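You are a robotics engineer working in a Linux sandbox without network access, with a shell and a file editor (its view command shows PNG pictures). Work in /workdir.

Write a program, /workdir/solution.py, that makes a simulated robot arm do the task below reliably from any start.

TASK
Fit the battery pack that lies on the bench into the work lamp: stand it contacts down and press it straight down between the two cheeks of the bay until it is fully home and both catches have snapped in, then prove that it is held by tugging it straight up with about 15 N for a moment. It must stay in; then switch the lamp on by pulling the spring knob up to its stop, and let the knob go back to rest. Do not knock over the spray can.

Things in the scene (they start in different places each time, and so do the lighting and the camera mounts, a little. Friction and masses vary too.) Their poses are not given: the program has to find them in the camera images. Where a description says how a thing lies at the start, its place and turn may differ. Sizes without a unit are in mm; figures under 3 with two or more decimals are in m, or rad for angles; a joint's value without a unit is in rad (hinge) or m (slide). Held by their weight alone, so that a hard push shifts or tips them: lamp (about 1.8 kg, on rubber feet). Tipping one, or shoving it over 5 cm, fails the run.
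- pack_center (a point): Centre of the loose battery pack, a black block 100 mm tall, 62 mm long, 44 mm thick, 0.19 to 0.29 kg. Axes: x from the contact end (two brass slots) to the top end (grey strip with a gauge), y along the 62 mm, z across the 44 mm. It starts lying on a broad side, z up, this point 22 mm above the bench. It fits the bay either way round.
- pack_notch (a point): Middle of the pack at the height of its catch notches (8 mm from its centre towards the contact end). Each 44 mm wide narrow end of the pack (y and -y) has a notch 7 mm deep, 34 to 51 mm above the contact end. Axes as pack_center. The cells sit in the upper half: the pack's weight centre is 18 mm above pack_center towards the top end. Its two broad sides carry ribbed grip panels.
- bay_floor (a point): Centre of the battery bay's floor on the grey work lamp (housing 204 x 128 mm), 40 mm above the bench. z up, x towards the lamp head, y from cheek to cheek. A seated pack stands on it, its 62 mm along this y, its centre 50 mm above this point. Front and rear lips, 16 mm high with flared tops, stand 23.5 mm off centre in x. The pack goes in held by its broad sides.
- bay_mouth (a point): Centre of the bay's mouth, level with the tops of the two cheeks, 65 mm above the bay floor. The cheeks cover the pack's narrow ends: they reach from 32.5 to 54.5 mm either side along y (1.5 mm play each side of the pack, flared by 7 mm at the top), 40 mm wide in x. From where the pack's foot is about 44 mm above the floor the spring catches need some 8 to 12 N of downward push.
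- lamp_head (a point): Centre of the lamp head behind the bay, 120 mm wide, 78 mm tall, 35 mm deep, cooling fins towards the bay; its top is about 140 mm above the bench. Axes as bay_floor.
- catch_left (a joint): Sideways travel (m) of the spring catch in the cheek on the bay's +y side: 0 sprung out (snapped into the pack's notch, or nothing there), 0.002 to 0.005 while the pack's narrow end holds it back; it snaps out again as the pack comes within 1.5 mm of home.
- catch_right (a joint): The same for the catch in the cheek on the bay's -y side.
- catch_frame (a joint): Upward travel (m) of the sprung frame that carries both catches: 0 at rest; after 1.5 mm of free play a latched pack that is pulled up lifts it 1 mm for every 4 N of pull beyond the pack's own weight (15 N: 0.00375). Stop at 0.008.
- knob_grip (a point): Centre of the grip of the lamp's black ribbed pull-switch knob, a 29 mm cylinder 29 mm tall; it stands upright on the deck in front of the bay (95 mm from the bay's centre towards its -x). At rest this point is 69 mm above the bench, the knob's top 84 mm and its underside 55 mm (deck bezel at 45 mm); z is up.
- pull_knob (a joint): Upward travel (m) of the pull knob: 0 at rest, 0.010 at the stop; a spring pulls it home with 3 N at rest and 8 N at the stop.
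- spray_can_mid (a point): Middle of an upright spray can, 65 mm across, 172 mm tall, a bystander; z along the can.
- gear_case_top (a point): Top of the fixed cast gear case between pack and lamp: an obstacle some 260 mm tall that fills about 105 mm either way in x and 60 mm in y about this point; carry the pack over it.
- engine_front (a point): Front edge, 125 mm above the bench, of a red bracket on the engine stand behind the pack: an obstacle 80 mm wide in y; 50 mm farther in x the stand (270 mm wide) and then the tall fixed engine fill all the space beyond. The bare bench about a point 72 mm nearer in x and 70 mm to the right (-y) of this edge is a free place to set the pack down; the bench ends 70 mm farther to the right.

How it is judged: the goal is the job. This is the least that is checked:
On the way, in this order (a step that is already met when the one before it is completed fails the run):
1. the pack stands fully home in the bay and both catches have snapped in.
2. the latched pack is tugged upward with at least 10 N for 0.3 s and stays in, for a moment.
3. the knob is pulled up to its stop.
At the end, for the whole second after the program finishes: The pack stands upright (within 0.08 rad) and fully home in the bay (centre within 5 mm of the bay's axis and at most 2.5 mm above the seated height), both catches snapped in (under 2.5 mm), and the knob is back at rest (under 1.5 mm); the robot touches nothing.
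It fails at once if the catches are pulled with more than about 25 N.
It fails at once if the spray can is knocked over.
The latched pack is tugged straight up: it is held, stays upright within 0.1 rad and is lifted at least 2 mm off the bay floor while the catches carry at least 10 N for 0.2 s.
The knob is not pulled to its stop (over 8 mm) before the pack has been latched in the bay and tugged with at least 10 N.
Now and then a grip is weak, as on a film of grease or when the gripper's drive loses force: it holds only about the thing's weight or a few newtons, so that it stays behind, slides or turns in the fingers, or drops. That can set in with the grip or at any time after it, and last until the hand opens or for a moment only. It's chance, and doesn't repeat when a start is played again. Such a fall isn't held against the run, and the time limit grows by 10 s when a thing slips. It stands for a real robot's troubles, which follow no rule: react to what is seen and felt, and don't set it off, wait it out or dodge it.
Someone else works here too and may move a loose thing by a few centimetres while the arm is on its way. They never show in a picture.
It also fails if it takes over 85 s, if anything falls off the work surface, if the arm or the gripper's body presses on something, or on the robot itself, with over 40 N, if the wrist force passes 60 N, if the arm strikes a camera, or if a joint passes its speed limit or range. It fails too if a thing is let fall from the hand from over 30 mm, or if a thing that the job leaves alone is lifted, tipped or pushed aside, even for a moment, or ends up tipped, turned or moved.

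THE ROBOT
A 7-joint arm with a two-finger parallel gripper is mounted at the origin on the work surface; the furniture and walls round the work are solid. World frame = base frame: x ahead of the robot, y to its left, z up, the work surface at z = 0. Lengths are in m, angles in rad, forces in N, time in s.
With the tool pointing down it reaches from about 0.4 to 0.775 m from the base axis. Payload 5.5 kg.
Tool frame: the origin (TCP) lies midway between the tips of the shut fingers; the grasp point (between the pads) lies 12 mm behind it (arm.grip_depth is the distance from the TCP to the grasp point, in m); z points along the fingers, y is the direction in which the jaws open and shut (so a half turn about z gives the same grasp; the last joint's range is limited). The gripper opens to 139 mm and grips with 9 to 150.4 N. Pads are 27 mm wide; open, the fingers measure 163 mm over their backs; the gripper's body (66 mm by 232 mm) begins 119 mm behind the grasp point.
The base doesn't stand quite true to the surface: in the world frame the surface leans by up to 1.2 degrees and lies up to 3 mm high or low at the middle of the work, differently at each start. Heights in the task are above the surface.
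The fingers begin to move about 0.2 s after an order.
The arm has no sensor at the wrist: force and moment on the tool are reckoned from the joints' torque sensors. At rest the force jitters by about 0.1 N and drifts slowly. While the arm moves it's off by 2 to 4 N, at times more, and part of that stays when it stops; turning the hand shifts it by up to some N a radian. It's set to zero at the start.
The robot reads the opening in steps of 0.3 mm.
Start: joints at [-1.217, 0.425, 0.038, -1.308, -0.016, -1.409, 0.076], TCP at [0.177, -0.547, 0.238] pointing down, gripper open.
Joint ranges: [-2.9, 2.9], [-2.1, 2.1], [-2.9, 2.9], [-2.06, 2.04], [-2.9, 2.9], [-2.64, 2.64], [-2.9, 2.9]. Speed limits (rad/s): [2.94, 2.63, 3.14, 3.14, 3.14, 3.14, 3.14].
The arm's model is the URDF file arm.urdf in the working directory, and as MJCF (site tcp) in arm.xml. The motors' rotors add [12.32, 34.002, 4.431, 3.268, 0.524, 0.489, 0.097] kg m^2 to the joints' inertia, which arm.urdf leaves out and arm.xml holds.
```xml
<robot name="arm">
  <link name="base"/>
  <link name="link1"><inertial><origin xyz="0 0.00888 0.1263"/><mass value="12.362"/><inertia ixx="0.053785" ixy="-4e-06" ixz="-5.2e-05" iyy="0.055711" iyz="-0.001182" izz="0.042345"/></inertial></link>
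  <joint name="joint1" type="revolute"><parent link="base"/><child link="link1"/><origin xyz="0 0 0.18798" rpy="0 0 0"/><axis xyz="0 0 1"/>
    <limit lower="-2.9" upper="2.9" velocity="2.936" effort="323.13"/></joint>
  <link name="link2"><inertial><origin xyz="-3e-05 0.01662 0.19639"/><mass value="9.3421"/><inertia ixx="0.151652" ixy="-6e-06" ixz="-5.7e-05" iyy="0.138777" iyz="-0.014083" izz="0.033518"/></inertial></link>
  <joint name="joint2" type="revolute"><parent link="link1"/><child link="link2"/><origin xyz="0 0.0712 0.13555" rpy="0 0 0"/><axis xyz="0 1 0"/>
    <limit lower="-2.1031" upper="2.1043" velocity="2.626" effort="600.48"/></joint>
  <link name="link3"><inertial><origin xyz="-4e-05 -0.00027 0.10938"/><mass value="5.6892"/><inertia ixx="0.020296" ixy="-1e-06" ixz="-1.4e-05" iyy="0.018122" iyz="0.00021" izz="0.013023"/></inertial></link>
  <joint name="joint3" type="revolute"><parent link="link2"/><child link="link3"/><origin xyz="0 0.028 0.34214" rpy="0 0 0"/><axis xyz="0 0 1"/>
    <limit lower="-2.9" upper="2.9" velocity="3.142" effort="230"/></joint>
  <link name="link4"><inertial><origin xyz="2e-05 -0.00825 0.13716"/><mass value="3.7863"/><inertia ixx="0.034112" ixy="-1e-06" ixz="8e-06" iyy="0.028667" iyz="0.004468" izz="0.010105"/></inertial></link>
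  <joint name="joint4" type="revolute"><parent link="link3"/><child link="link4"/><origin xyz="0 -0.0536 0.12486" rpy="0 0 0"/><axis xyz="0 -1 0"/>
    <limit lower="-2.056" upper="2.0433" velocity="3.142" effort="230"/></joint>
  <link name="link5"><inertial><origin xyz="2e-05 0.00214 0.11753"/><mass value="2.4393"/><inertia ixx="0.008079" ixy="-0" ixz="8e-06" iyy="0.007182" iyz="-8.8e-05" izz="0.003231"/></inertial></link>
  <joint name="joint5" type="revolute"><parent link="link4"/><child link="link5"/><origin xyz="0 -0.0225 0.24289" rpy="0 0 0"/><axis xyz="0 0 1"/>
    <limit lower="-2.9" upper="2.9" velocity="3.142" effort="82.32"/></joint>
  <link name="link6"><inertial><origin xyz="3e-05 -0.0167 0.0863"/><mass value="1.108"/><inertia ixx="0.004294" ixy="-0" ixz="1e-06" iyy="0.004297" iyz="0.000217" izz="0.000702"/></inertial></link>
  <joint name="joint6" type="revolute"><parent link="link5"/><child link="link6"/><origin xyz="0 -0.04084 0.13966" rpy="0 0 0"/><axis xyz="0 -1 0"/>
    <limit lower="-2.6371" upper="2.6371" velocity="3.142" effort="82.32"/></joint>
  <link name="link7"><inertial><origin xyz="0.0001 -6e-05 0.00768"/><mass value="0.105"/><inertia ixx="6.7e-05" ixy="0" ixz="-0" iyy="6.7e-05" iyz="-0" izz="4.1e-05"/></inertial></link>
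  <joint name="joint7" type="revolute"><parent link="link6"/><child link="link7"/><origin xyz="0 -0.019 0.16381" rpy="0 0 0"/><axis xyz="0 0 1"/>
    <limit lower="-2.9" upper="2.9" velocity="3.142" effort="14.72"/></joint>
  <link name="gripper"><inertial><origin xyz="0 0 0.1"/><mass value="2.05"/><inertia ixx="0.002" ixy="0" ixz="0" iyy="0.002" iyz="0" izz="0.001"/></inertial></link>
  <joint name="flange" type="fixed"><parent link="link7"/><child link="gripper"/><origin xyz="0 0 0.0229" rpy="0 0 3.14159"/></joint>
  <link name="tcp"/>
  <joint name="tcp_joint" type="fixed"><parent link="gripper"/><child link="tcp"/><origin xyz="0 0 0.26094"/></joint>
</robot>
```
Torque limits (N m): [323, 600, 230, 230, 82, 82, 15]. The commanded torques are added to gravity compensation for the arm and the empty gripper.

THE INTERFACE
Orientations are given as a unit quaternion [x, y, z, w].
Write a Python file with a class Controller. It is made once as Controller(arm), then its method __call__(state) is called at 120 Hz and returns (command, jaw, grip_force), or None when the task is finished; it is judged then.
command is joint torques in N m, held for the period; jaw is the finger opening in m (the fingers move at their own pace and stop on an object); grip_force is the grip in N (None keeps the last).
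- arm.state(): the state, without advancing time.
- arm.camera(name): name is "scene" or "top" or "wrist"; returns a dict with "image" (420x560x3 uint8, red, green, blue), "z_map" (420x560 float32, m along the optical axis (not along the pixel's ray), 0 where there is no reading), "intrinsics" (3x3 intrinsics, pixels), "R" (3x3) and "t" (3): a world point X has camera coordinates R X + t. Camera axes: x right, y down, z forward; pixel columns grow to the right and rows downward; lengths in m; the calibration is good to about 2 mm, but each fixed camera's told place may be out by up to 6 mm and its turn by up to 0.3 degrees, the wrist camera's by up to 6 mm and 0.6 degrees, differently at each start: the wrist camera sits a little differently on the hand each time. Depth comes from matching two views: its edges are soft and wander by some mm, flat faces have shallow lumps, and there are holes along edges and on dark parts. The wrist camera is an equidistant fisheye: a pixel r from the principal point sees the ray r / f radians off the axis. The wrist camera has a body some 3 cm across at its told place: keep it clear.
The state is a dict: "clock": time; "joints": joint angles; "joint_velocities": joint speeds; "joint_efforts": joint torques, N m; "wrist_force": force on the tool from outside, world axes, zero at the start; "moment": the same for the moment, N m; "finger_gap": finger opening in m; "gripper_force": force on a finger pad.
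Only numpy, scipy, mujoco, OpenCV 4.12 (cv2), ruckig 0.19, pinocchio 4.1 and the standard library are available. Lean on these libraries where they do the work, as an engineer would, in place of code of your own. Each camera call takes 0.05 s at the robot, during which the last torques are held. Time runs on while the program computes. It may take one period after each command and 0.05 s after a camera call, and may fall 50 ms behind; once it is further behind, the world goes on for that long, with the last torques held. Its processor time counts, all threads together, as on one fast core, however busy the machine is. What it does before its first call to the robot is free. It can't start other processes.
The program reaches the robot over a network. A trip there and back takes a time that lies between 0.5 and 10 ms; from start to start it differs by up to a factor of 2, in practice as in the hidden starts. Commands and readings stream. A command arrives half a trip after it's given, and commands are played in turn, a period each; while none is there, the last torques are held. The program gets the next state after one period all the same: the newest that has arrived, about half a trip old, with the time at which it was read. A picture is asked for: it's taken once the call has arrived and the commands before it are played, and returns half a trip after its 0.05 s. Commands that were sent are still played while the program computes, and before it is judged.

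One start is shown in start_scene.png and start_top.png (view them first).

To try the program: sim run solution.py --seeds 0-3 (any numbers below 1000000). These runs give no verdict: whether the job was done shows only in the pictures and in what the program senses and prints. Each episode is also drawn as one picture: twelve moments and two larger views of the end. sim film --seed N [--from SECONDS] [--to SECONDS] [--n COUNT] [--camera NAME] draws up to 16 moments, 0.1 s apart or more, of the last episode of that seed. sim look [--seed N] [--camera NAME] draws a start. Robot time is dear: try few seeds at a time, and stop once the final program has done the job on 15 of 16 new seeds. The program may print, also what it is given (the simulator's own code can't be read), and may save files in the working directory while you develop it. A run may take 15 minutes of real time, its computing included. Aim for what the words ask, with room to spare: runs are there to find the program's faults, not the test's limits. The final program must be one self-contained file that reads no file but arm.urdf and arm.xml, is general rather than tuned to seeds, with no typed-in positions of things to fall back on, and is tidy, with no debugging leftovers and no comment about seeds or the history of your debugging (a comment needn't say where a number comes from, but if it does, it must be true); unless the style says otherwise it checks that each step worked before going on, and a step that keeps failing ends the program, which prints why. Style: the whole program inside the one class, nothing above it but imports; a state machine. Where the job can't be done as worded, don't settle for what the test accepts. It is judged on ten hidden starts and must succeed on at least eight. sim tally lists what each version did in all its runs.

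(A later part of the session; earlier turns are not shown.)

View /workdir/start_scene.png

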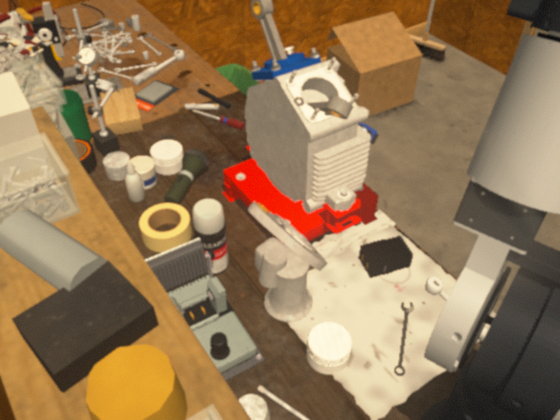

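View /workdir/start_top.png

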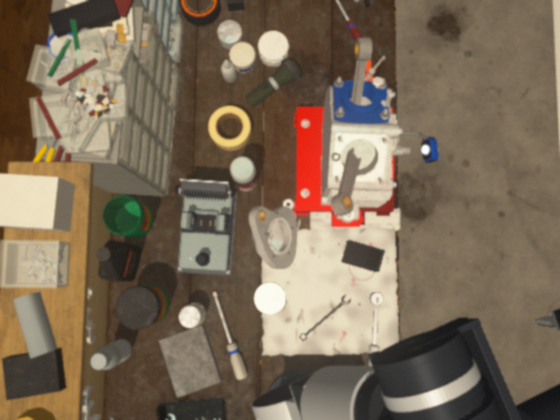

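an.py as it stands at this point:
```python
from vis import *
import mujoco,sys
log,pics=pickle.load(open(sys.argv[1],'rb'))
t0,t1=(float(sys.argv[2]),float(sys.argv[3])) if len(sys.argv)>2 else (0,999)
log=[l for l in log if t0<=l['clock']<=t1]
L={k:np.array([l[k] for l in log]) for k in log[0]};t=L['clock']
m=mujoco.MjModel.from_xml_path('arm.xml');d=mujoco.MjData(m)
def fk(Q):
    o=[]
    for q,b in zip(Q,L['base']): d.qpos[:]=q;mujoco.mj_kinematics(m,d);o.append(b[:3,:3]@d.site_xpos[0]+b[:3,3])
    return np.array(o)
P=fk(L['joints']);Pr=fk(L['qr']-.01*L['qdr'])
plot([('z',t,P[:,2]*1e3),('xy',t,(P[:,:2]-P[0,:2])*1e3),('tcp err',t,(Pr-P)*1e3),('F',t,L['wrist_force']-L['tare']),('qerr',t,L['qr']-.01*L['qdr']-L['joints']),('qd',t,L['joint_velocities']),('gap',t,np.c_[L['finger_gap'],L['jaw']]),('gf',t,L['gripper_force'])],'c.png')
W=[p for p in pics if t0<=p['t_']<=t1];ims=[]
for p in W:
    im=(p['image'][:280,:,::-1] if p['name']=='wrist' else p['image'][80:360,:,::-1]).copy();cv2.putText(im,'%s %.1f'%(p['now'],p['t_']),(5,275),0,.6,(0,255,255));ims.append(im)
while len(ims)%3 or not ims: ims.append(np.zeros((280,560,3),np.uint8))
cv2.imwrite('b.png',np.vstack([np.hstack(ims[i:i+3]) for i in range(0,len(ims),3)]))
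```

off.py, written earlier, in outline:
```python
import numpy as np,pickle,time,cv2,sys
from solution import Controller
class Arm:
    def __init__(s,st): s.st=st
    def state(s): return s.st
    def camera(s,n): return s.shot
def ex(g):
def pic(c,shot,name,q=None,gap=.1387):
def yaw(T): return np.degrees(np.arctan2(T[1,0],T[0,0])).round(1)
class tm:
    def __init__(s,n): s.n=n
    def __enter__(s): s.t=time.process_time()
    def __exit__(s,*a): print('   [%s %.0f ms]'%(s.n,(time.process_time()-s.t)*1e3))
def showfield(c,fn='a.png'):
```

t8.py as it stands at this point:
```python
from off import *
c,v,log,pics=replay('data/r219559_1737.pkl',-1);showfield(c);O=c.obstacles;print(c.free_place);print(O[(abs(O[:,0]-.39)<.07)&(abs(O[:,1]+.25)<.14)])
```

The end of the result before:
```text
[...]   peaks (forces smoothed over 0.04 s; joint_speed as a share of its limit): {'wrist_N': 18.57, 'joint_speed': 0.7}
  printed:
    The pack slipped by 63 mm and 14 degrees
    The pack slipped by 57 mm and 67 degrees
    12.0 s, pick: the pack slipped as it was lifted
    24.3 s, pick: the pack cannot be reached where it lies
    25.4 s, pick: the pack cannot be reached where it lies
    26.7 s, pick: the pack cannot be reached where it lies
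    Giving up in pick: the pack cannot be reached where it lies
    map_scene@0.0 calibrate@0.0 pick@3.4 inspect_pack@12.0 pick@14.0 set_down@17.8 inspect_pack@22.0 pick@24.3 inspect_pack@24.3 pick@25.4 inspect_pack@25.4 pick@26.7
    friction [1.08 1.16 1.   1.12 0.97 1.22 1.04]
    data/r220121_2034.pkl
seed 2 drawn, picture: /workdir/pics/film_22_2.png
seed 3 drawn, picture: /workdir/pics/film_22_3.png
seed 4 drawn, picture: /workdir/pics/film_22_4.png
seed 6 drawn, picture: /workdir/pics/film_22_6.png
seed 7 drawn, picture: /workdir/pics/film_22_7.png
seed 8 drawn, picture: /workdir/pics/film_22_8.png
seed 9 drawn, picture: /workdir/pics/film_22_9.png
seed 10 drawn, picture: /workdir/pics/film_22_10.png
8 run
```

```bash
cd /workdir; for f in r219967_1966 r220038_2014 r220121_2034 r220145_2022 r219993_1967 r220078_2006; do echo == $f; cat data/$f.txt | cut -c1-150; echo; done; python an.py data/r219967_1966.pkl 14 30; cp b.png a.png; python an.py data/r220121_2034.pkl; cp b.png d.png;  python an.py data/r220145_2022.pkl 20 62
```

View /workdir/a.png

View /workdir/d.png

View /workdir/b.png

```text
== r219967_1966
  3.3 calibrate rest fit [ 0.3963 -0.1524  0.0204] [-1.7173 -1.4344 -0.8107] 0.7 deg q 1.00 [0.73 0.69 0.  ]
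  5.2 pick rest fit [ 0.4137 -0.1608  0.0216] [17.4511 -8.3723  1.1616] 1.6 deg q 1.00 [-0.71 -0.71 -0.  ]
  6.3 inspect_pack rest fit [ 0.4144 -0.1597  0.0215] [ 0.3801 -0.741  -0.812 ] 1.1 deg q 1.00 [ 0.69  0.72 -0.  ]
  7.4 pick rest fit [ 0.4137 -0.1607  0.0216] [-0.7071 -0.9974  0.1385] 0.9 deg q 1.00 [-0.7  -0.71 -0.  ]
  8.1 pick rest fit [ 0.4123 -0.162   0.0216] [-1.3919 -1.2239 -0.0006] 0.1 deg q 1.00 [-0.7  -0.71 -0.  ]
  9.3 pick held fit [ 0.0518 -0.     -0.1435] 0.4 deg q 1.00
  9.8 pick held fit [-0.1206 -0.     -0.1469] 0.3 deg q 1.00
  11.8 set_down held fit [-0.1182  0.     -0.0727] 0.4 deg q 1.00
  13.6 set_down press 6.0 N max 31.0 mm -> 24.1 mm 5.9 N [-0.0407  0.037 ] foot -39.2
  13.7 set_down press 2.5 N max 0.0 mm -> -0.0 mm 2.1 N [ 0.0396 -0.0497] foot -39.1
  16.8 inspect_pack rest fit [ 0.4012 -0.1762  0.0494] [ 0.1855  0.7945 -1.2584] 4.0 deg q 1.00 [ 0. -0.  1.]
  18.0 pick rest fit [ 0.4016 -0.1774  0.0494] [ 0.3688 -1.1474 -0.0178] 0.2 deg q 1.00 [0. 0. 1.]
  18.7 pick rest fit [ 0.4015 -0.1774  0.0494] [-0.0822 -0.0756  0.0053] 0.3 deg q 1.00 [-0. -0.  1.]
  19.9 pick held fit [ 0.255   0.     -0.1684] 0.4 deg q 1.00
  20.4 pick held fit [-1.3929 -0.     -2.5664] 4.8 deg q 0.37
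  20.4 pick held fit [-1.3929 -0.     -2.5664] 4.8 deg q 0.37
  20.4 pick held fit [-6.7702 -0.     -6.5137] 12.0 deg q 0.38
  20.4 pick held fit [-21.5056   0.      54.5721] 87.8 deg q 1.00
  27.6 pick press 6.0 N max 43.5 mm -> 37.4 mm 3.4 N [-0.0025  0.0095] foot -57.9
  27.7 pick held fit [  2.9434  -0.     -11.2543] 2.0 deg q 0.14
  27.7 pick held fit [  2.9434  -0.     -11.2543] 2.0 deg q 0.14
  27.7 pick held fit [  3.2045  -0.     -13.3092] 3.4 deg q 1.00

== r220038_2014
  3.3 calibrate rest fit [ 0.4026 -0.1463  0.0205] [ 1.5586  1.6829 -0.7673] 0.6 deg q 1.00 [0.75 0.66 0.  ]
  5.2 pick rest fit [ 0.4119 -0.1342  0.0196] [ 9.3904 12.1596 -0.9039] 0.3 deg q 1.00 [-0.74 -0.67 -0.  ]
  6.3 inspect_pack rest fit [ 0.4124 -0.1337  0.0197] [-0.6139 -0.7493 -0.796 ] 0.5 deg q 1.00 [ 0.75  0.66 -0.  ]
  7.2 pick rest fit [ 0.4119 -0.134   0.0196] [-0.5113 -0.211  -0.0454] 0.0 deg q 1.00 [-0.75 -0.66  0.  ]
  8.0 pick rest fit [ 0.4119 -0.1343  0.0196] [-0.0228 -0.3285 -0.0505] 0.6 deg q 1.00 [-0.74 -0.67 -0.  ]
  9.2 pick held fit [ 0.283   0.     -0.0333] 0.2 deg q 1.00
  9.7 pick held fit [ 0.1542  0.     -0.227 ] 0.5 deg q 1.00
  11.6 set_down held fit [-0.3432 -0.     -0.2658] 0.4 deg q 1.00
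  13.9 set_down press 6.0 N max 31.0 mm -> 25.6 mm 6.5 N [-0.0823  0.0462] foot -40.7
  14.0 set_down press 2.5 N max 0.0 mm -> -0.1 mm 1.8 N [ 0.0482 -0.0766] foot -40.6
  17.4 inspect_pack rest fit [ 0.4015 -0.1776  0.0472] [ 0.5158 -0.5784 -1.2319] 4.6 deg q 1.00 [0. 0. 1.]
  18.6 inspect_pack rest fit [ 0.3976 -0.1778  0.0473] [ 0.5578  1.192  -1.2633] 1.0 deg q 0.99 [-0.  0.  1.]
  19.6 inspect_pack rest fit [ 0.4015 -0.1774  0.0474] [ 0.4962  0.6069 -1.1054] 2.0 deg q 1.00 [0. 0. 1.]

== r220121_2034
  3.4 calibrate rest fit [ 0.4118 -0.1508  0.0207] [-0.2002  0.2487 -0.6986] 0.4 deg q 1.00 [ 0.62  0.78 -0.  ]
  5.5 pick rest fit [ 0.4109 -0.1497  0.0247] [-0.9321  1.0963  3.9219] 0.1 deg q 1.00 [-0.62 -0.78  0.  ]
  6.1 pick rest fit [ 0.4088 -0.1517  0.0247] [-2.0206 -2.0827  0.0384] 1.5 deg q 1.00 [-0.64 -0.77  0.  ]
  7.4 pick held fit [0.4181 0.     0.038 ] 0.4 deg q 1.00
  7.8 pick held fit [  9.389   -0.     -12.3417] 0.6 deg q 0.72
  7.8 pick held fit [  9.389   -0.     -12.3417] 0.6 deg q 0.72
  7.8 pick held fit [8.9389 0.     9.3972] 0.5 deg q 0.72
  7.8 pick held fit [-48.0679  -0.       5.3049] 13.8 deg q 0.97
  11.5 pick press 6.0 N max 27.5 mm -> 27.4 mm 1.5 N [-0.0877 -0.1096] foot -59.5
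  11.6 pick held fit [17.3704  0.     53.5343] 66.8 deg q 1.00
  14.0 inspect_pack rest fit [ 0.4095 -0.1507  0.0247] [-0.529   2.2658 -0.7215] 1.5 deg q 1.00 [0.64 0.77 0.  ]
  15.4 pick rest fit [ 0.4101 -0.15    0.0246] [ 0.6387  0.6996 -0.0474] 0.3 deg q 1.00 [-0.63 -0.78 -0.  ]
  16.1 pick rest fit [ 0.4086 -0.1514  0.0247] [-1.4822 -1.3747  0.0564] 1.2 deg q 1.00 [-0.65 -0.76 -0.  ]
  17.4 pick held fit [ 0.139  -0.     -0.2416] 0.6 deg q 1.00
  17.8 pick held fit [-0.076   0.     -0.4636] 0.6 deg q 1.00
  20.0 set_down held fit [ 0.3713  0.     -0.2237] 0.5 deg q 1.00
  21.4 set_down press 6.0 N max 31.0 mm -> 20.0 mm 5.4 N [-0.0612  0.187 ] foot -35.5
  21.6 set_down press 2.5 N max 0.0 mm -> -0.0 mm 2.8 N [-0.0005 -0.0203] foot -35.1
  24.3 inspect_pack rest fit [ 0.4002 -0.1756  0.0524] [-2.8473  0.4151 -1.1077] 5.6 deg q 0.99 [-0.  0.  1.]
  25.4 inspect_pack rest fit [ 0.4041 -0.1758  0.0523] [ 3.1418  0.2121 -1.201 ] 1.1 deg q 0.99 [0. 0. 1.]
  26.7 inspect_pack rest fit [ 0.4001 -0.1753  0.0524] [-3.9166 -0.2592 -1.2362] 2.6 deg q 0.99 [ 0. -0.  1.]

== r220145_2022
  3.3 calibrate rest fit [ 0.4082 -0.1456  0.0205] [ 0.1621  0.3924 -0.6081] 1.4 deg q 1.00 [ 0.75  0.66 -0.  ]
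  5.1 pick rest fit [ 0.389  -0.1559  0.0183] [-19.137  -10.2474  -2.2721] 0.1 deg q 1.00 [-0.75 -0.66  0.  ]
  6.1 inspect_pack rest fit [ 0.3893 -0.1561  0.0182] [-1.7165  0.8977 -0.7087] 1.4 deg q 1.00 [0.75 0.66 0.  ]
  7.2 pick rest fit [ 0.3897 -0.1559  0.018 ] [ 0.4177  0.1997 -0.1273] 0.6 deg q 1.00 [-0.74 -0.67  0.  ]
  7.8 pick rest fit [ 0.3889 -0.1565  0.0183] [-0.8444 -0.5737  0.2742] 0.6 deg q 1.00 [-0.75 -0.66  0.  ]
  9.0 pick held fit [-0.2746  0.     -0.085 ] 0.2 deg q 1.00
  9.5 pick held fit [-0.293  -0.     -0.0868] 0.3 deg q 1.00
  11.8 set_down held fit [-0.481   0.     -0.1455] 0.3 deg q 1.00
  14.2 set_down press 6.0 N max 31.0 mm -> 27.4 mm 5.8 N [0.057  0.1644] foot -42.6
  14.3 set_down press 2.5 N max 0.0 mm -> -0.0 mm 2.0 N [ 0.0184 -0.0535] foot -42.4
  17.6 inspect_pack rest fit [ 0.4007 -0.177   0.0456] [ 0.7036  2.0367 -1.4423] 6.1 deg q 1.00 [0. 0. 1.]
  19.0 pick rest fit [ 0.4008 -0.1782  0.0459] [ 0.0534 -1.2403  0.2359] 0.3 deg q 1.00 [0. 0. 1.]
  19.7 pick rest fit [ 0.4011 -0.1784  0.046 ] [ 0.3711 -0.2071  0.1214] 0.0 deg q 1.00 [-0. -0.  1.]
  20.9 pick held fit [ 0.319  -0.     -0.1767] 0.5 deg q 1.00
  21.4 pick held fit [ 0.1689 -0.     -0.1827] 0.8 deg q 1.00
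  24.5 carry held fit [-0.2446  0.     -0.383 ] 1.5 deg q 1.00
  24.5 carry knob [ 1.3917 -0.5828 -3.086 ]
  24.5 carry lamp True [ 0.4654  0.276  -0.0021] -16.2 [0.3756 0.302  0.0809] mount [-1.2468 -1.3762  2.2056 -5.3731 -1.5074  0.1137] [27, 22, 31, 22,
  25.4 carry knob [-0.1452  0.4635  0.3246]
  25.4 carry held fit [-0.2276  0.     -0.3577] 1.0 deg q 1.00
  28.5 insert press 28.0 N max 55.0 mm -> 54.8 mm 2.5 N [-0.2806  0.0549] foot 30.1
  30.8 insert press 20.0 N max 35.1 mm -> 30.3 mm 19.6 N [0.0841 0.0882] foot -0.8
  31.0 insert press 2.0 N max 0.0 mm -> -0.2 mm 2.4 N [-0.3232 -0.3054] foot -0.0
  31.1 insert held fit [ 0.3977 -0.     -0.0161] 0.0 deg q 1.00
  31.4 tug press 14.5 N max 1.0 mm -> 0.8 mm 0.5 N [-0.109   0.1707] foot 0.8
  32.9 tug press 14.5 N max 5.7 mm -> 3.7 mm 14.2 N [-0.0653 -0.0301] foot 4.8
  33.7 tug press 2.0 N max 4.6 mm -> 4.5 mm -1.2 N [ 0.0816 -0.4363] foot -0.1
  33.8 tug held fit [-0.3067  0.     -0.3453] 1.3 deg q 1.00
  36.4 pull_knob knob [-1.0978 -0.9628  0.4673]
  41.1 pull_knob press 10.0 N max 13.0 mm -> 9.8 mm 9.1 N [-0.008  -0.0243] 
  41.7 pull_knob press 1.0 N max 9.8 mm -> 9.6 mm -4.6 N [ 0.0079 -0.0118] 
  42.8 verify knob [-0.7236  0.7843  0.0665]
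  42.8 verify rest fit [0.4661 0.2851 0.0844] [ 1.1839  9.3123 -3.3929] 12.2 deg q 0.92 [-0.04 -0.17  0.98]
  43.7 inspect_pack rest fit [0.4642 0.2768 0.0874] [-3.7935  0.8389 -1.2132] 16.0 deg q 0.99 [ 0. -0.  1.]
  45.1 pick rest fit [0.4643 0.276  0.0876] [ 0.061  -0.8167  0.2236] 1.4 deg q 1.00 [ 0. -0.  1.]
  45.8 pick rest fit [0.4644 0.2751 0.0876] [ 0.1475 -0.9081  0.0137] 1.6 deg q 0.99 [-0. -0.  1.]
  47.0 pick held fit [ 0.4197  0.     -0.3757] 0.8 deg q 1.00
  47.7 insert press 20.0 N max 4.7 mm -> 0.1 mm 19.9 N [ 0.0301 -0.0242] foot -1.0
  47.9 insert press 2.0 N max 0.0 mm -> -0.1 mm 2.0 N [-0.1898 -0.1891] foot -0.2
  48.0 insert held fit [-0.3486  0.     -0.6559] 2.1 deg q 1.00
  48.2 tug press 14.5 N max 1.0 mm -> 0.8 mm 3.3 N [-0.1972  0.2207] foot 0.6
  49.8 tug press 14.5 N max 5.7 mm -> 4.0 mm 14.3 N [-0.1058 -0.0927] foot 4.9
  51.0 tug press 2.0 N max 4.8 mm -> 4.7 mm 0.2 N [ 0.1201 -0.1305] foot -0.1
  51.1 tug held fit [-0.0429  0.     -0.4596] 1.3 deg q 1.00
  53.5 pull_knob knob [0.1037 0.4952 0.0083]
  58.5 pull_knob press 10.0 N max 13.0 mm -> 10.3 mm 9.3 N [0.1286 0.0175] 
  59.0 pull_knob press 1.0 N max 10.3 mm -> 10.1 mm -3.9 N [-0.0723  0.0018] 
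  60.1 verify knob [-0.8261  0.2927  0.136 ]
  60.1 verify rest fit [0.4659 0.2843 0.0846] [ 1.7809  9.3338 -3.079 ] 11.7 deg q 0.93 [-0.05 -0.16  0.99]

== r219993_1967
  3.4 calibrate rest fit [ 0.395  -0.1573  0.0205] [-0.0416 -0.293  -0.7802] 0.4 deg q 1.00 [0.28 0.96 0.  ]
  5.4 pick rest fit [ 0.3946 -0.1563  0.0155] [-0.3962  1.0134 -5.008 ] 0.4 deg q 1.00 [-0.28 -0.96  0.  ]
  6.1 pick rest fit [ 0.3941 -0.1579  0.0154] [-0.4373 -1.618  -0.0476] 1.0 deg q 1.00 [-0.29 -0.96  0.  ]
  7.3 pick held fit [-0.2217  0.     -0.2994] 0.6 deg q 1.00
  7.8 pick held fit [-0.201  -0.     -0.1894] 0.4 deg q 1.00
  9.9 set_down held fit [-0.1199  0.     -0.1395] 0.4 deg q 1.00
  12.7 set_down press 6.0 N max 31.0 mm -> 29.4 mm 6.5 N [0.1926 0.1468] foot -44.5
  12.8 set_down press 2.5 N max 0.0 mm -> -0.1 mm 1.7 N [-0.0479 -0.0039] foot -44.4
  15.3 inspect_pack rest fit [ 0.4012 -0.1776  0.0433] [-0.8464 -0.608  -1.2669] 3.0 deg q 1.00 [0. 0. 1.]
  16.4 pick rest fit [ 0.3987 -0.1776  0.0431] [-2.4413  0.0317 -0.2464] 1.3 deg q 0.99 [-0. -0.  1.]
  17.1 pick rest fit [ 0.3986 -0.1775  0.0431] [-0.0971  0.098   0.032 ] 0.0 deg q 1.00 [-0. -0.  1.]
  18.3 pick held fit [-0.2075  0.     -0.0904] 0.3 deg q 0.99
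  18.8 pick held fit [-0.1544  0.     -0.0977] 0.2 deg q 1.00
  21.7 carry held fit [-0.2751  0.     -0.1151] 0.7 deg q 1.00
  21.7 carry knob [ 1.2717 -0.9048 -5.6268]
  21.7 carry lamp True [ 0.5057  0.2366 -0.0048] -13.2 [0.4141 0.2581 0.0784] mount [-1.1213 -1.2747  4.7397  3.25    2.5214  6.0607] [30, 49, 30, 22,
  22.7 carry knob [ 1.3199  0.7727 -0.0086]
  22.7 carry held fit [-0.482  -0.     -0.2342] 0.7 deg q 1.00
  26.1 insert press 28.0 N max 55.0 mm -> 54.8 mm 4.3 N [-0.3306 -0.0776] foot 30.1
  28.9 insert press 20.0 N max 35.1 mm -> 30.6 mm 19.6 N [0.0884 0.3817] foot -1.0
  29.1 insert press 2.0 N max 0.0 mm -> -0.1 mm 1.5 N [-0.0193 -0.1486] foot -0.5
  29.2 insert held fit [-1.316   0.     -0.5151] 2.0 deg q 1.00
  29.4 tug press 14.5 N max 1.0 mm -> 0.8 mm -1.4 N [ 0.1438 -0.03  ] foot 0.4
  31.1 tug press 14.5 N max 5.7 mm -> 4.3 mm 14.2 N [-0.2076  0.0321] foot 4.9
  32.2 tug press 2.0 N max 5.1 mm -> 4.9 mm 0.4 N [ 0.173  -0.1296] foot -0.4
  32.3 tug held fit [-2.5136  0.     -1.2261] 3.8 deg q 1.00
  34.8 pull_knob knob [-1.4178 -0.4952  0.1772]
  39.7 pull_knob press 10.0 N max 13.0 mm -> 9.3 mm 9.1 N [ 0.0044 -0.0397] 
  40.2 pull_knob press 1.0 N max 9.3 mm -> 9.1 mm -3.7 N [0.0176 0.0506] 
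  41.2 verify knob [ 0.2794 -0.7596 -0.0683]
  41.2 verify rest fit [0.5048 0.2379 0.0844] [-0.3161  3.551  -1.4565] 3.8 deg q 1.00 [-0. -0.  1.]

== r220078_2006
  2.9 calibrate rest fit [ 0.4169 -0.1478  0.0205] [ 1.9366 -1.7767 -0.466 ] 0.9 deg q 1.00 [0.44 0.9  0.  ]
  4.9 pick rest fit [ 0.417  -0.1441  0.0172] [ 0.0466  3.6376 -3.2773] 1.0 deg q 1.00 [-0.42 -0.91 -0.  ]
  5.7 pick rest fit [ 0.4162 -0.1483  0.017 ] [-0.7625 -4.167  -0.2367] 1.1 deg q 1.00 [-0.41 -0.91 -0.  ]
  7.0 pick held fit [-0.2574  0.     -0.1012] 0.3 deg q 1.00
  7.5 pick held fit [-0.3338 -0.     -0.2137] 0.5 deg q 1.00
  9.9 set_down held fit [3.4509 0.     0.4719] 1.4 deg q 1.00
  10.5 set_down held fit [-0.4013  0.     -0.0817] 0.1 deg q 1.00
  12.8 set_down press 6.0 N max 31.0 mm -> 27.7 mm 6.5 N [0.0507 0.1788] foot -42.8
  12.9 set_down press 2.5 N max 0.0 mm -> -0.1 mm 1.7 N [-0.0303 -0.008 ] foot -42.7
  15.3 inspect_pack rest fit [ 0.3984 -0.1771  0.0454] [-2.6177  1.8853 -0.8763] 0.2 deg q 1.00 [0. 0. 1.]
  16.4 pick rest fit [ 0.3996 -0.1773  0.045 ] [ 1.2669 -0.1788 -0.361 ] 0.1 deg q 1.00 [0. 0. 1.]
  17.0 pick rest fit [ 0.3991 -0.1773  0.0449] [-0.5729 -0.03   -0.1624] 0.4 deg q 0.99 [-0. -0.  1.]
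  18.3 pick held fit [0.3834 0.     0.0355] 0.5 deg q 1.00
  18.8 pick held fit [0.451  0.     0.0493] 0.5 deg q 1.00
  21.8 carry held fit [ 0.0086 -0.     -0.0737] 0.7 deg q 1.00
  21.8 carry knob [ 0.2053  0.5059 -3.8318]
  21.8 carry lamp True [ 0.523   0.2205 -0.003 ] -15.8 [0.4339 0.2457 0.0802] mount [ 3.2107 -0.16    3.0817  6.338  -2.9376  2.5508] [44, 35, 17, 29,
  22.6 carry knob [-1.0309 -1.2212 -0.2576]
  22.6 carry held fit [0.4912 0.     0.1608] 0.2 deg q 1.00
  25.6 insert press 28.0 N max 55.0 mm -> 54.7 mm 3.2 N [-0.3396  0.1973] foot 30.2
  28.1 insert press 20.0 N max 35.2 mm -> 31.5 mm 19.2 N [ 0.0142 -0.3453] foot -2.1
  28.4 insert press 2.0 N max 0.0 mm -> -0.2 mm 1.9 N [-0.0993  0.0999] foot -1.3
  28.5 insert held fit [-2.123   0.     -1.0431] 3.8 deg q 1.00
  28.7 tug press 14.5 N max 1.0 mm -> 0.8 mm 0.7 N [0.0843 0.1557] foot 0.6
  30.3 tug press 14.5 N max 5.7 mm -> 4.0 mm 14.3 N [-0.132   0.0387] foot 4.8
  31.3 tug press 2.0 N max 4.8 mm -> 4.7 mm -0.2 N [-0.004  -0.2312] foot -0.2
  31.4 tug held fit [0.2946 0.     0.0362] 0.3 deg q 1.00
  33.3 pull_knob knob [-2.4281  0.974  -0.3691]
  38.0 pull_knob press 10.0 N max 13.0 mm -> 10.1 mm 9.7 N [ 0.0062 -0.0597] 
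  38.5 pull_knob press 1.0 N max 10.1 mm -> 10.0 mm -3.0 N [-0.0197  0.0356] 
  39.6 verify knob [ 0.853  -0.1504 -0.0513]
  39.6 verify rest fit [0.5222 0.2209 0.0855] [-1.0769 -1.9992 -1.2532] 3.4 deg q 1.00 [0. 0. 1.]
```

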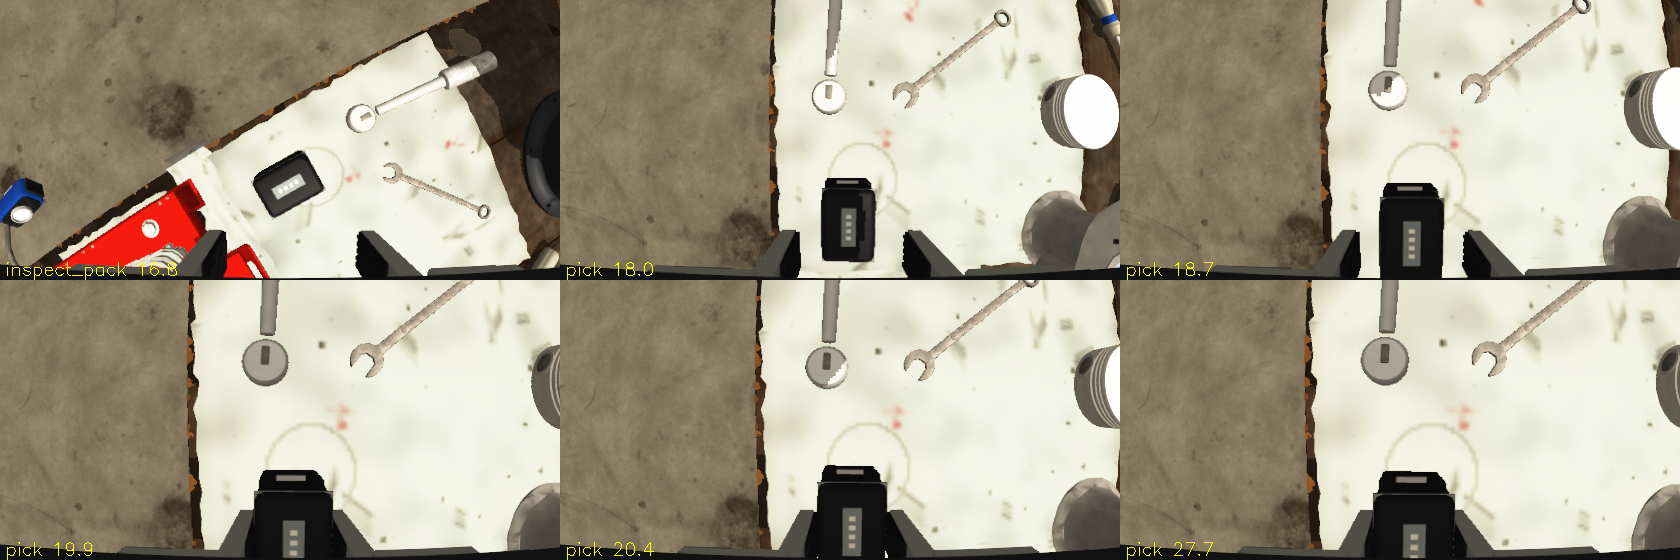

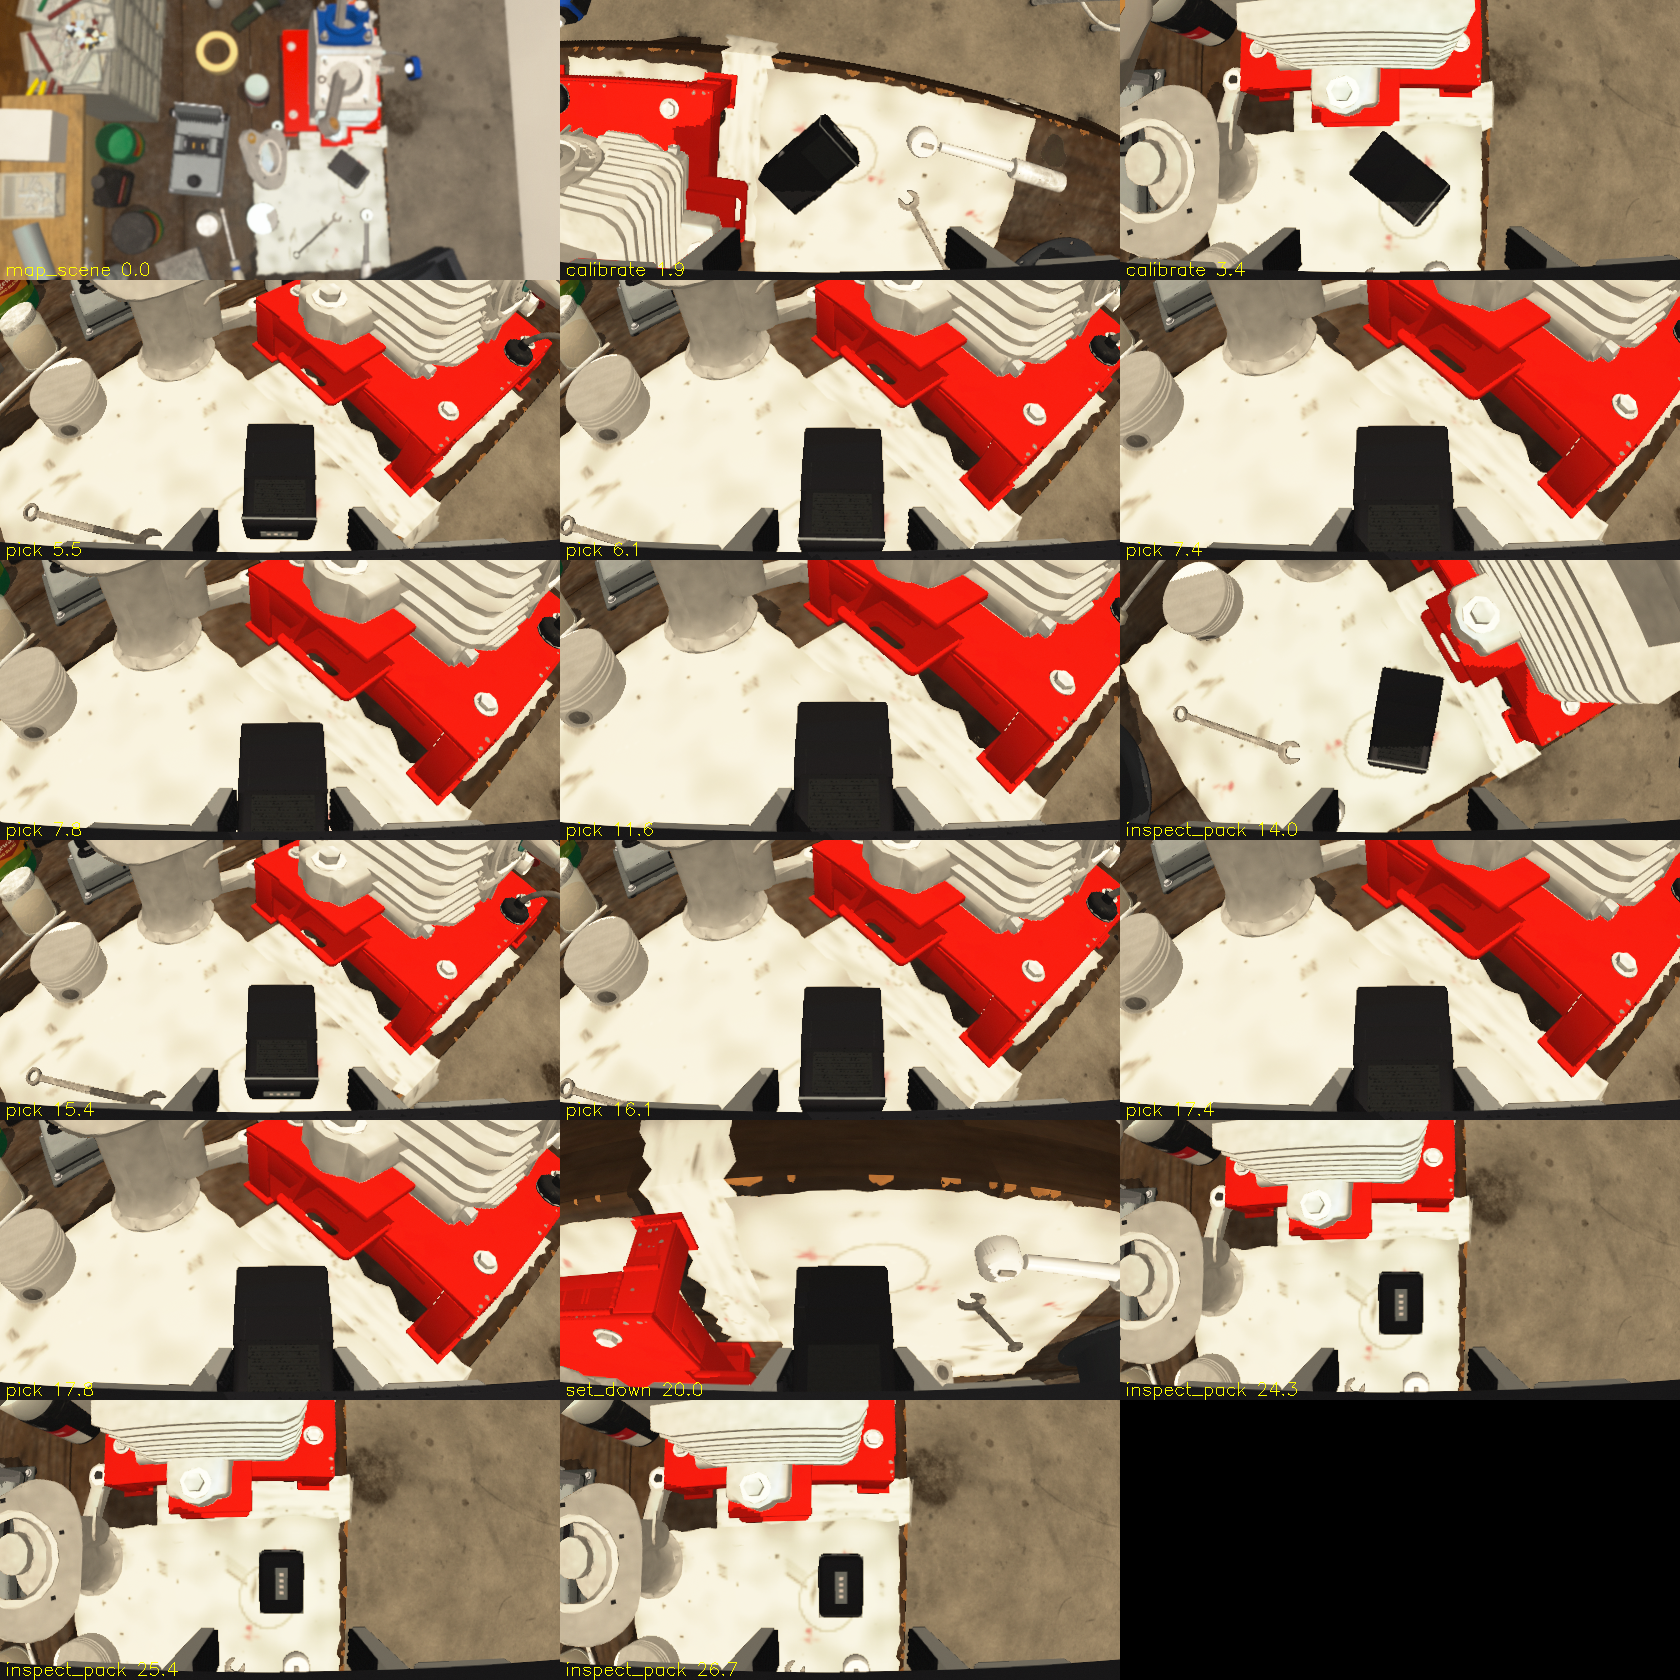

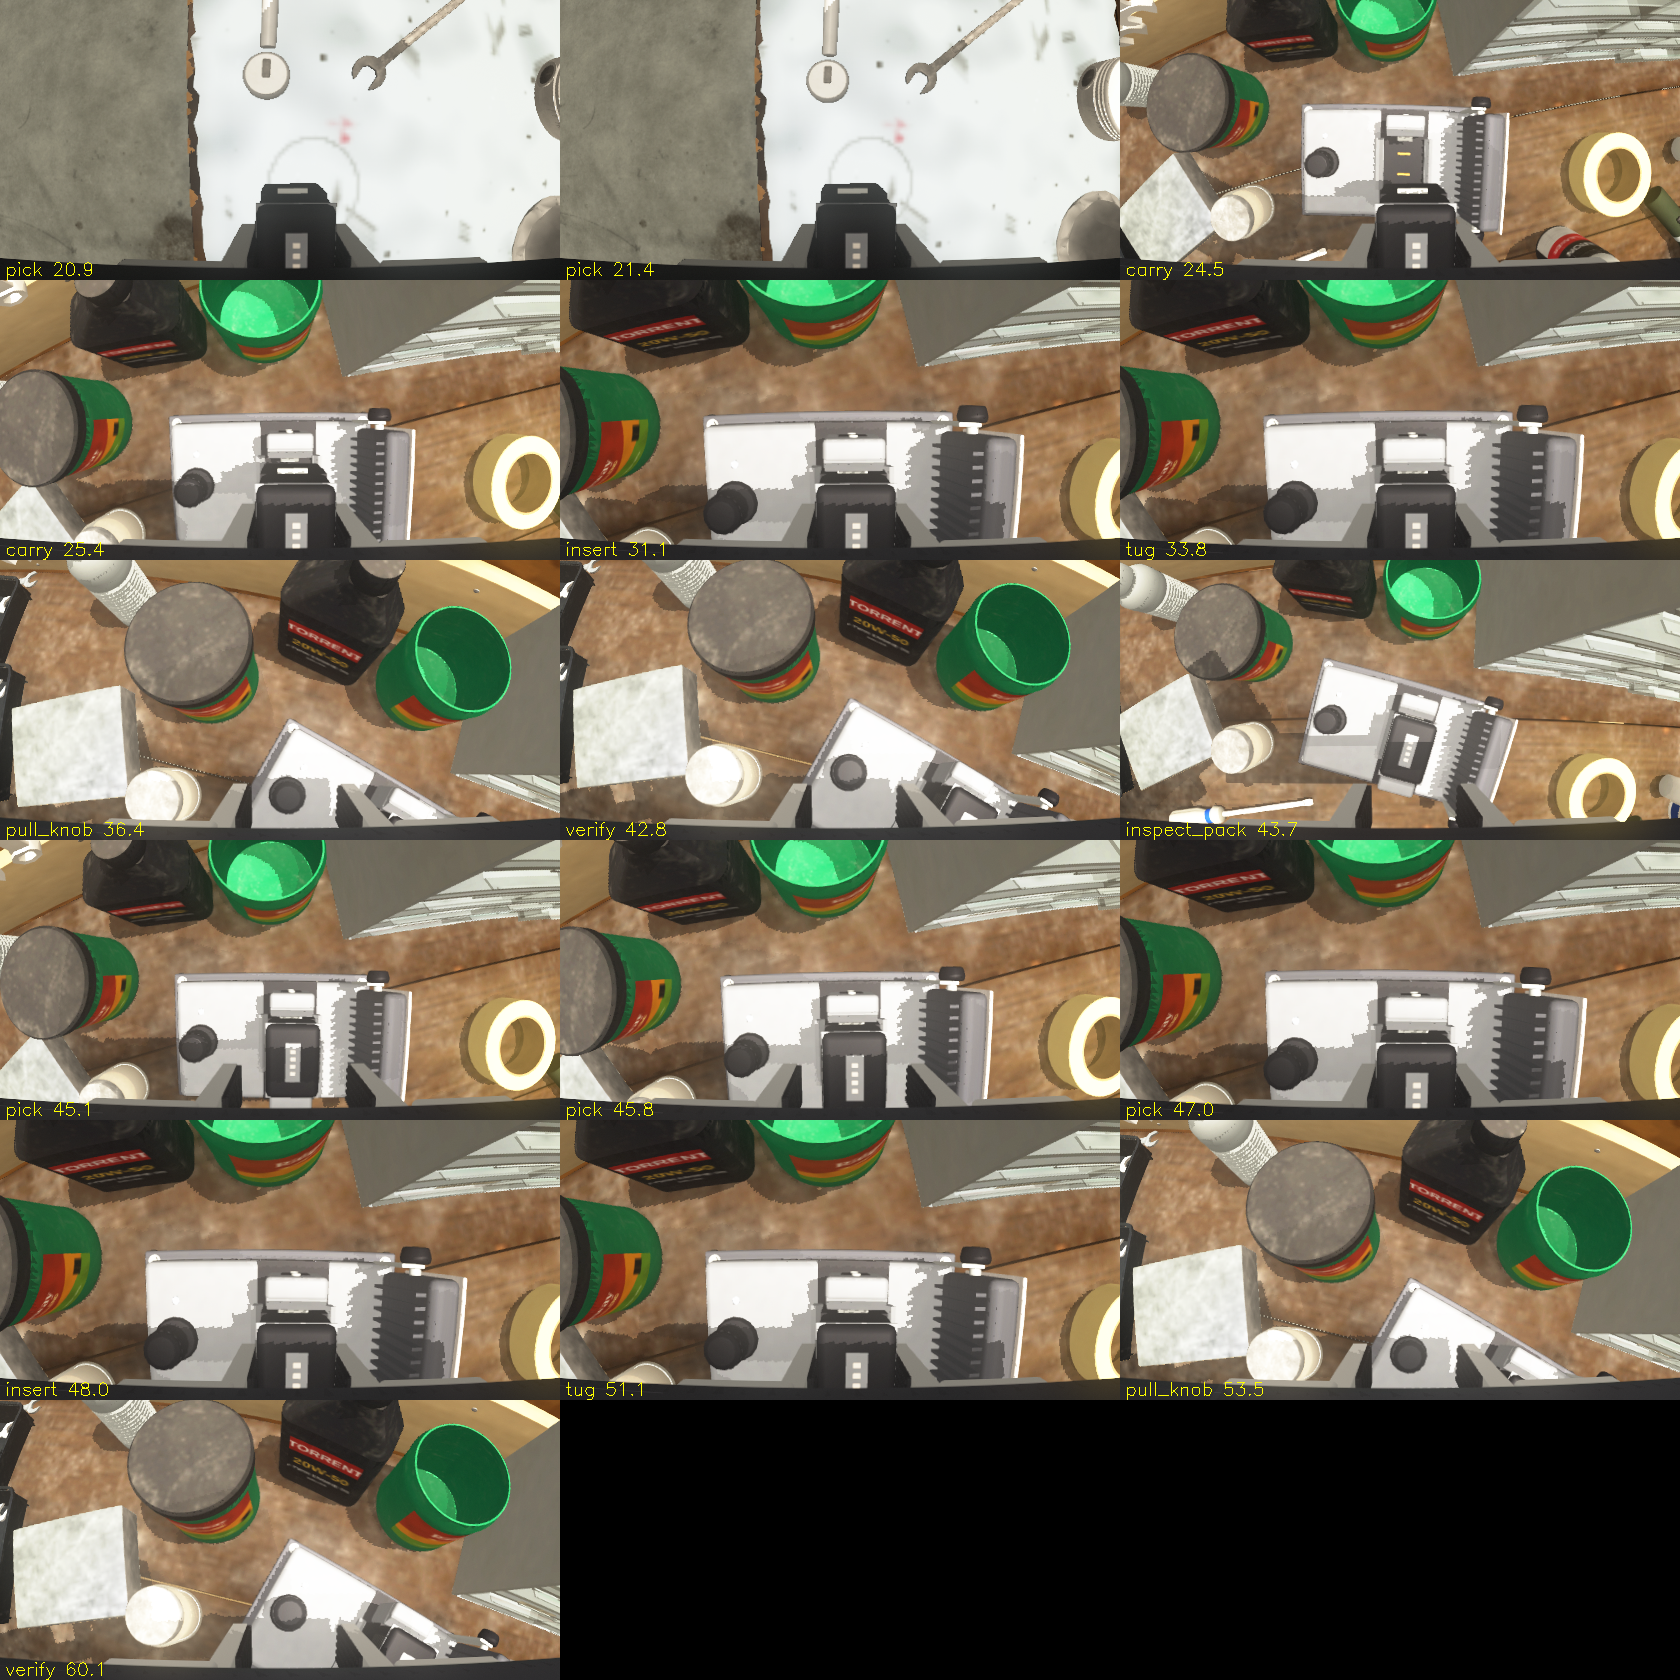

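```bash
cd /workdir; cat > t8.py <<'E'
from off import *
for fn in ('data/r220038_2014.pkl','data/r220121_2034.pkl'):
    c,v,log,pics=replay(fn,-1);c.add_obstacles(v);c.recognise_pack(v);c.build_field();print(c.pack)
    for f in (1,-1):
        T=c.pack@c.grasp_pose(2,0,.022,f);print(T[:3,0],c.hand_room([T,T@c.pose([0,0,-.04])],.068),c.best_way(T,T@c.pose([0,0,-.1]),c.q))
showfield(c)
E
python t8.py; cat > kz.py <<'E'
import pickle,sys,numpy as np,mujoco,cv2
m=mujoco.MjModel.from_xml_path('arm.xml');d=mujoco.MjData(m)
im=np.full((700,1300,3),255,np.uint8)
for k in range(14):cv2.line(im,(k*100,0),(k*100,700),(220,220,220));cv2.line(im,(0,700-k*50),(1300,700-k*50),(220,220,220) if k%5 else (0,0,0))
for i,fn in enumerate(sys.argv[1:]):
    log=[l for l in pickle.load(open(fn,'rb'))[0] if l['now']=='pull_knob' and l['jaw']==0 and not l['parked']];z=[]
    for l in log: d.qpos[:]=l['joints'];mujoco.mj_kinematics(m,d);z.append(d.site_xpos[0,2])
    if not z: continue
    F=[l['tare'][2]-(l['base'][:3,:3]@l['wrist_force'])[2] for l in log];z=np.array(z)-z[0]
    cv2.polylines(im,[np.c_[z*1e5+0,700-np.array(F)*50].astype(np.int32)],0,[(0,0,220),(0,160,0),(220,0,0),(0,150,150),(150,0,150),(150,150,0),(0,0,0)][i%7])
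cv2.imwrite('c.png',im)
E
python kz.py data/r219131_1598.pkl data/r219649_1733.pkl data/r219975_1970.pkl data/r219993_1967.pkl data/r220078_2006.pkl data/r220145_2022.pkl
```

View /workdir/c.png

View /workdir/a.png

```text
[[-0.     -0.9998  0.0177  0.4015]
 [-0.      0.0177  0.9998 -0.1774]
 [-1.     -0.     -0.      0.0474]
 [ 0.      0.      0.      1.    ]]
[ 0.9998 -0.0177  0.    ] [-1.8807 -2.2007] None
[-0.9998  0.0177 -0.    ] [-1.8807 -2.2007] None
[[-0.     -0.9999  0.0107  0.4001]
 [ 0.      0.0107  0.9999 -0.1753]
 [-1.     -0.     -0.      0.0524]
 [ 0.      0.      0.      1.    ]]
[ 0.9999 -0.0107  0.    ] [-1.8405 -2.1605] None
[-0.9999  0.0107 -0.    ] [-1.8405 -2.1605] None
```

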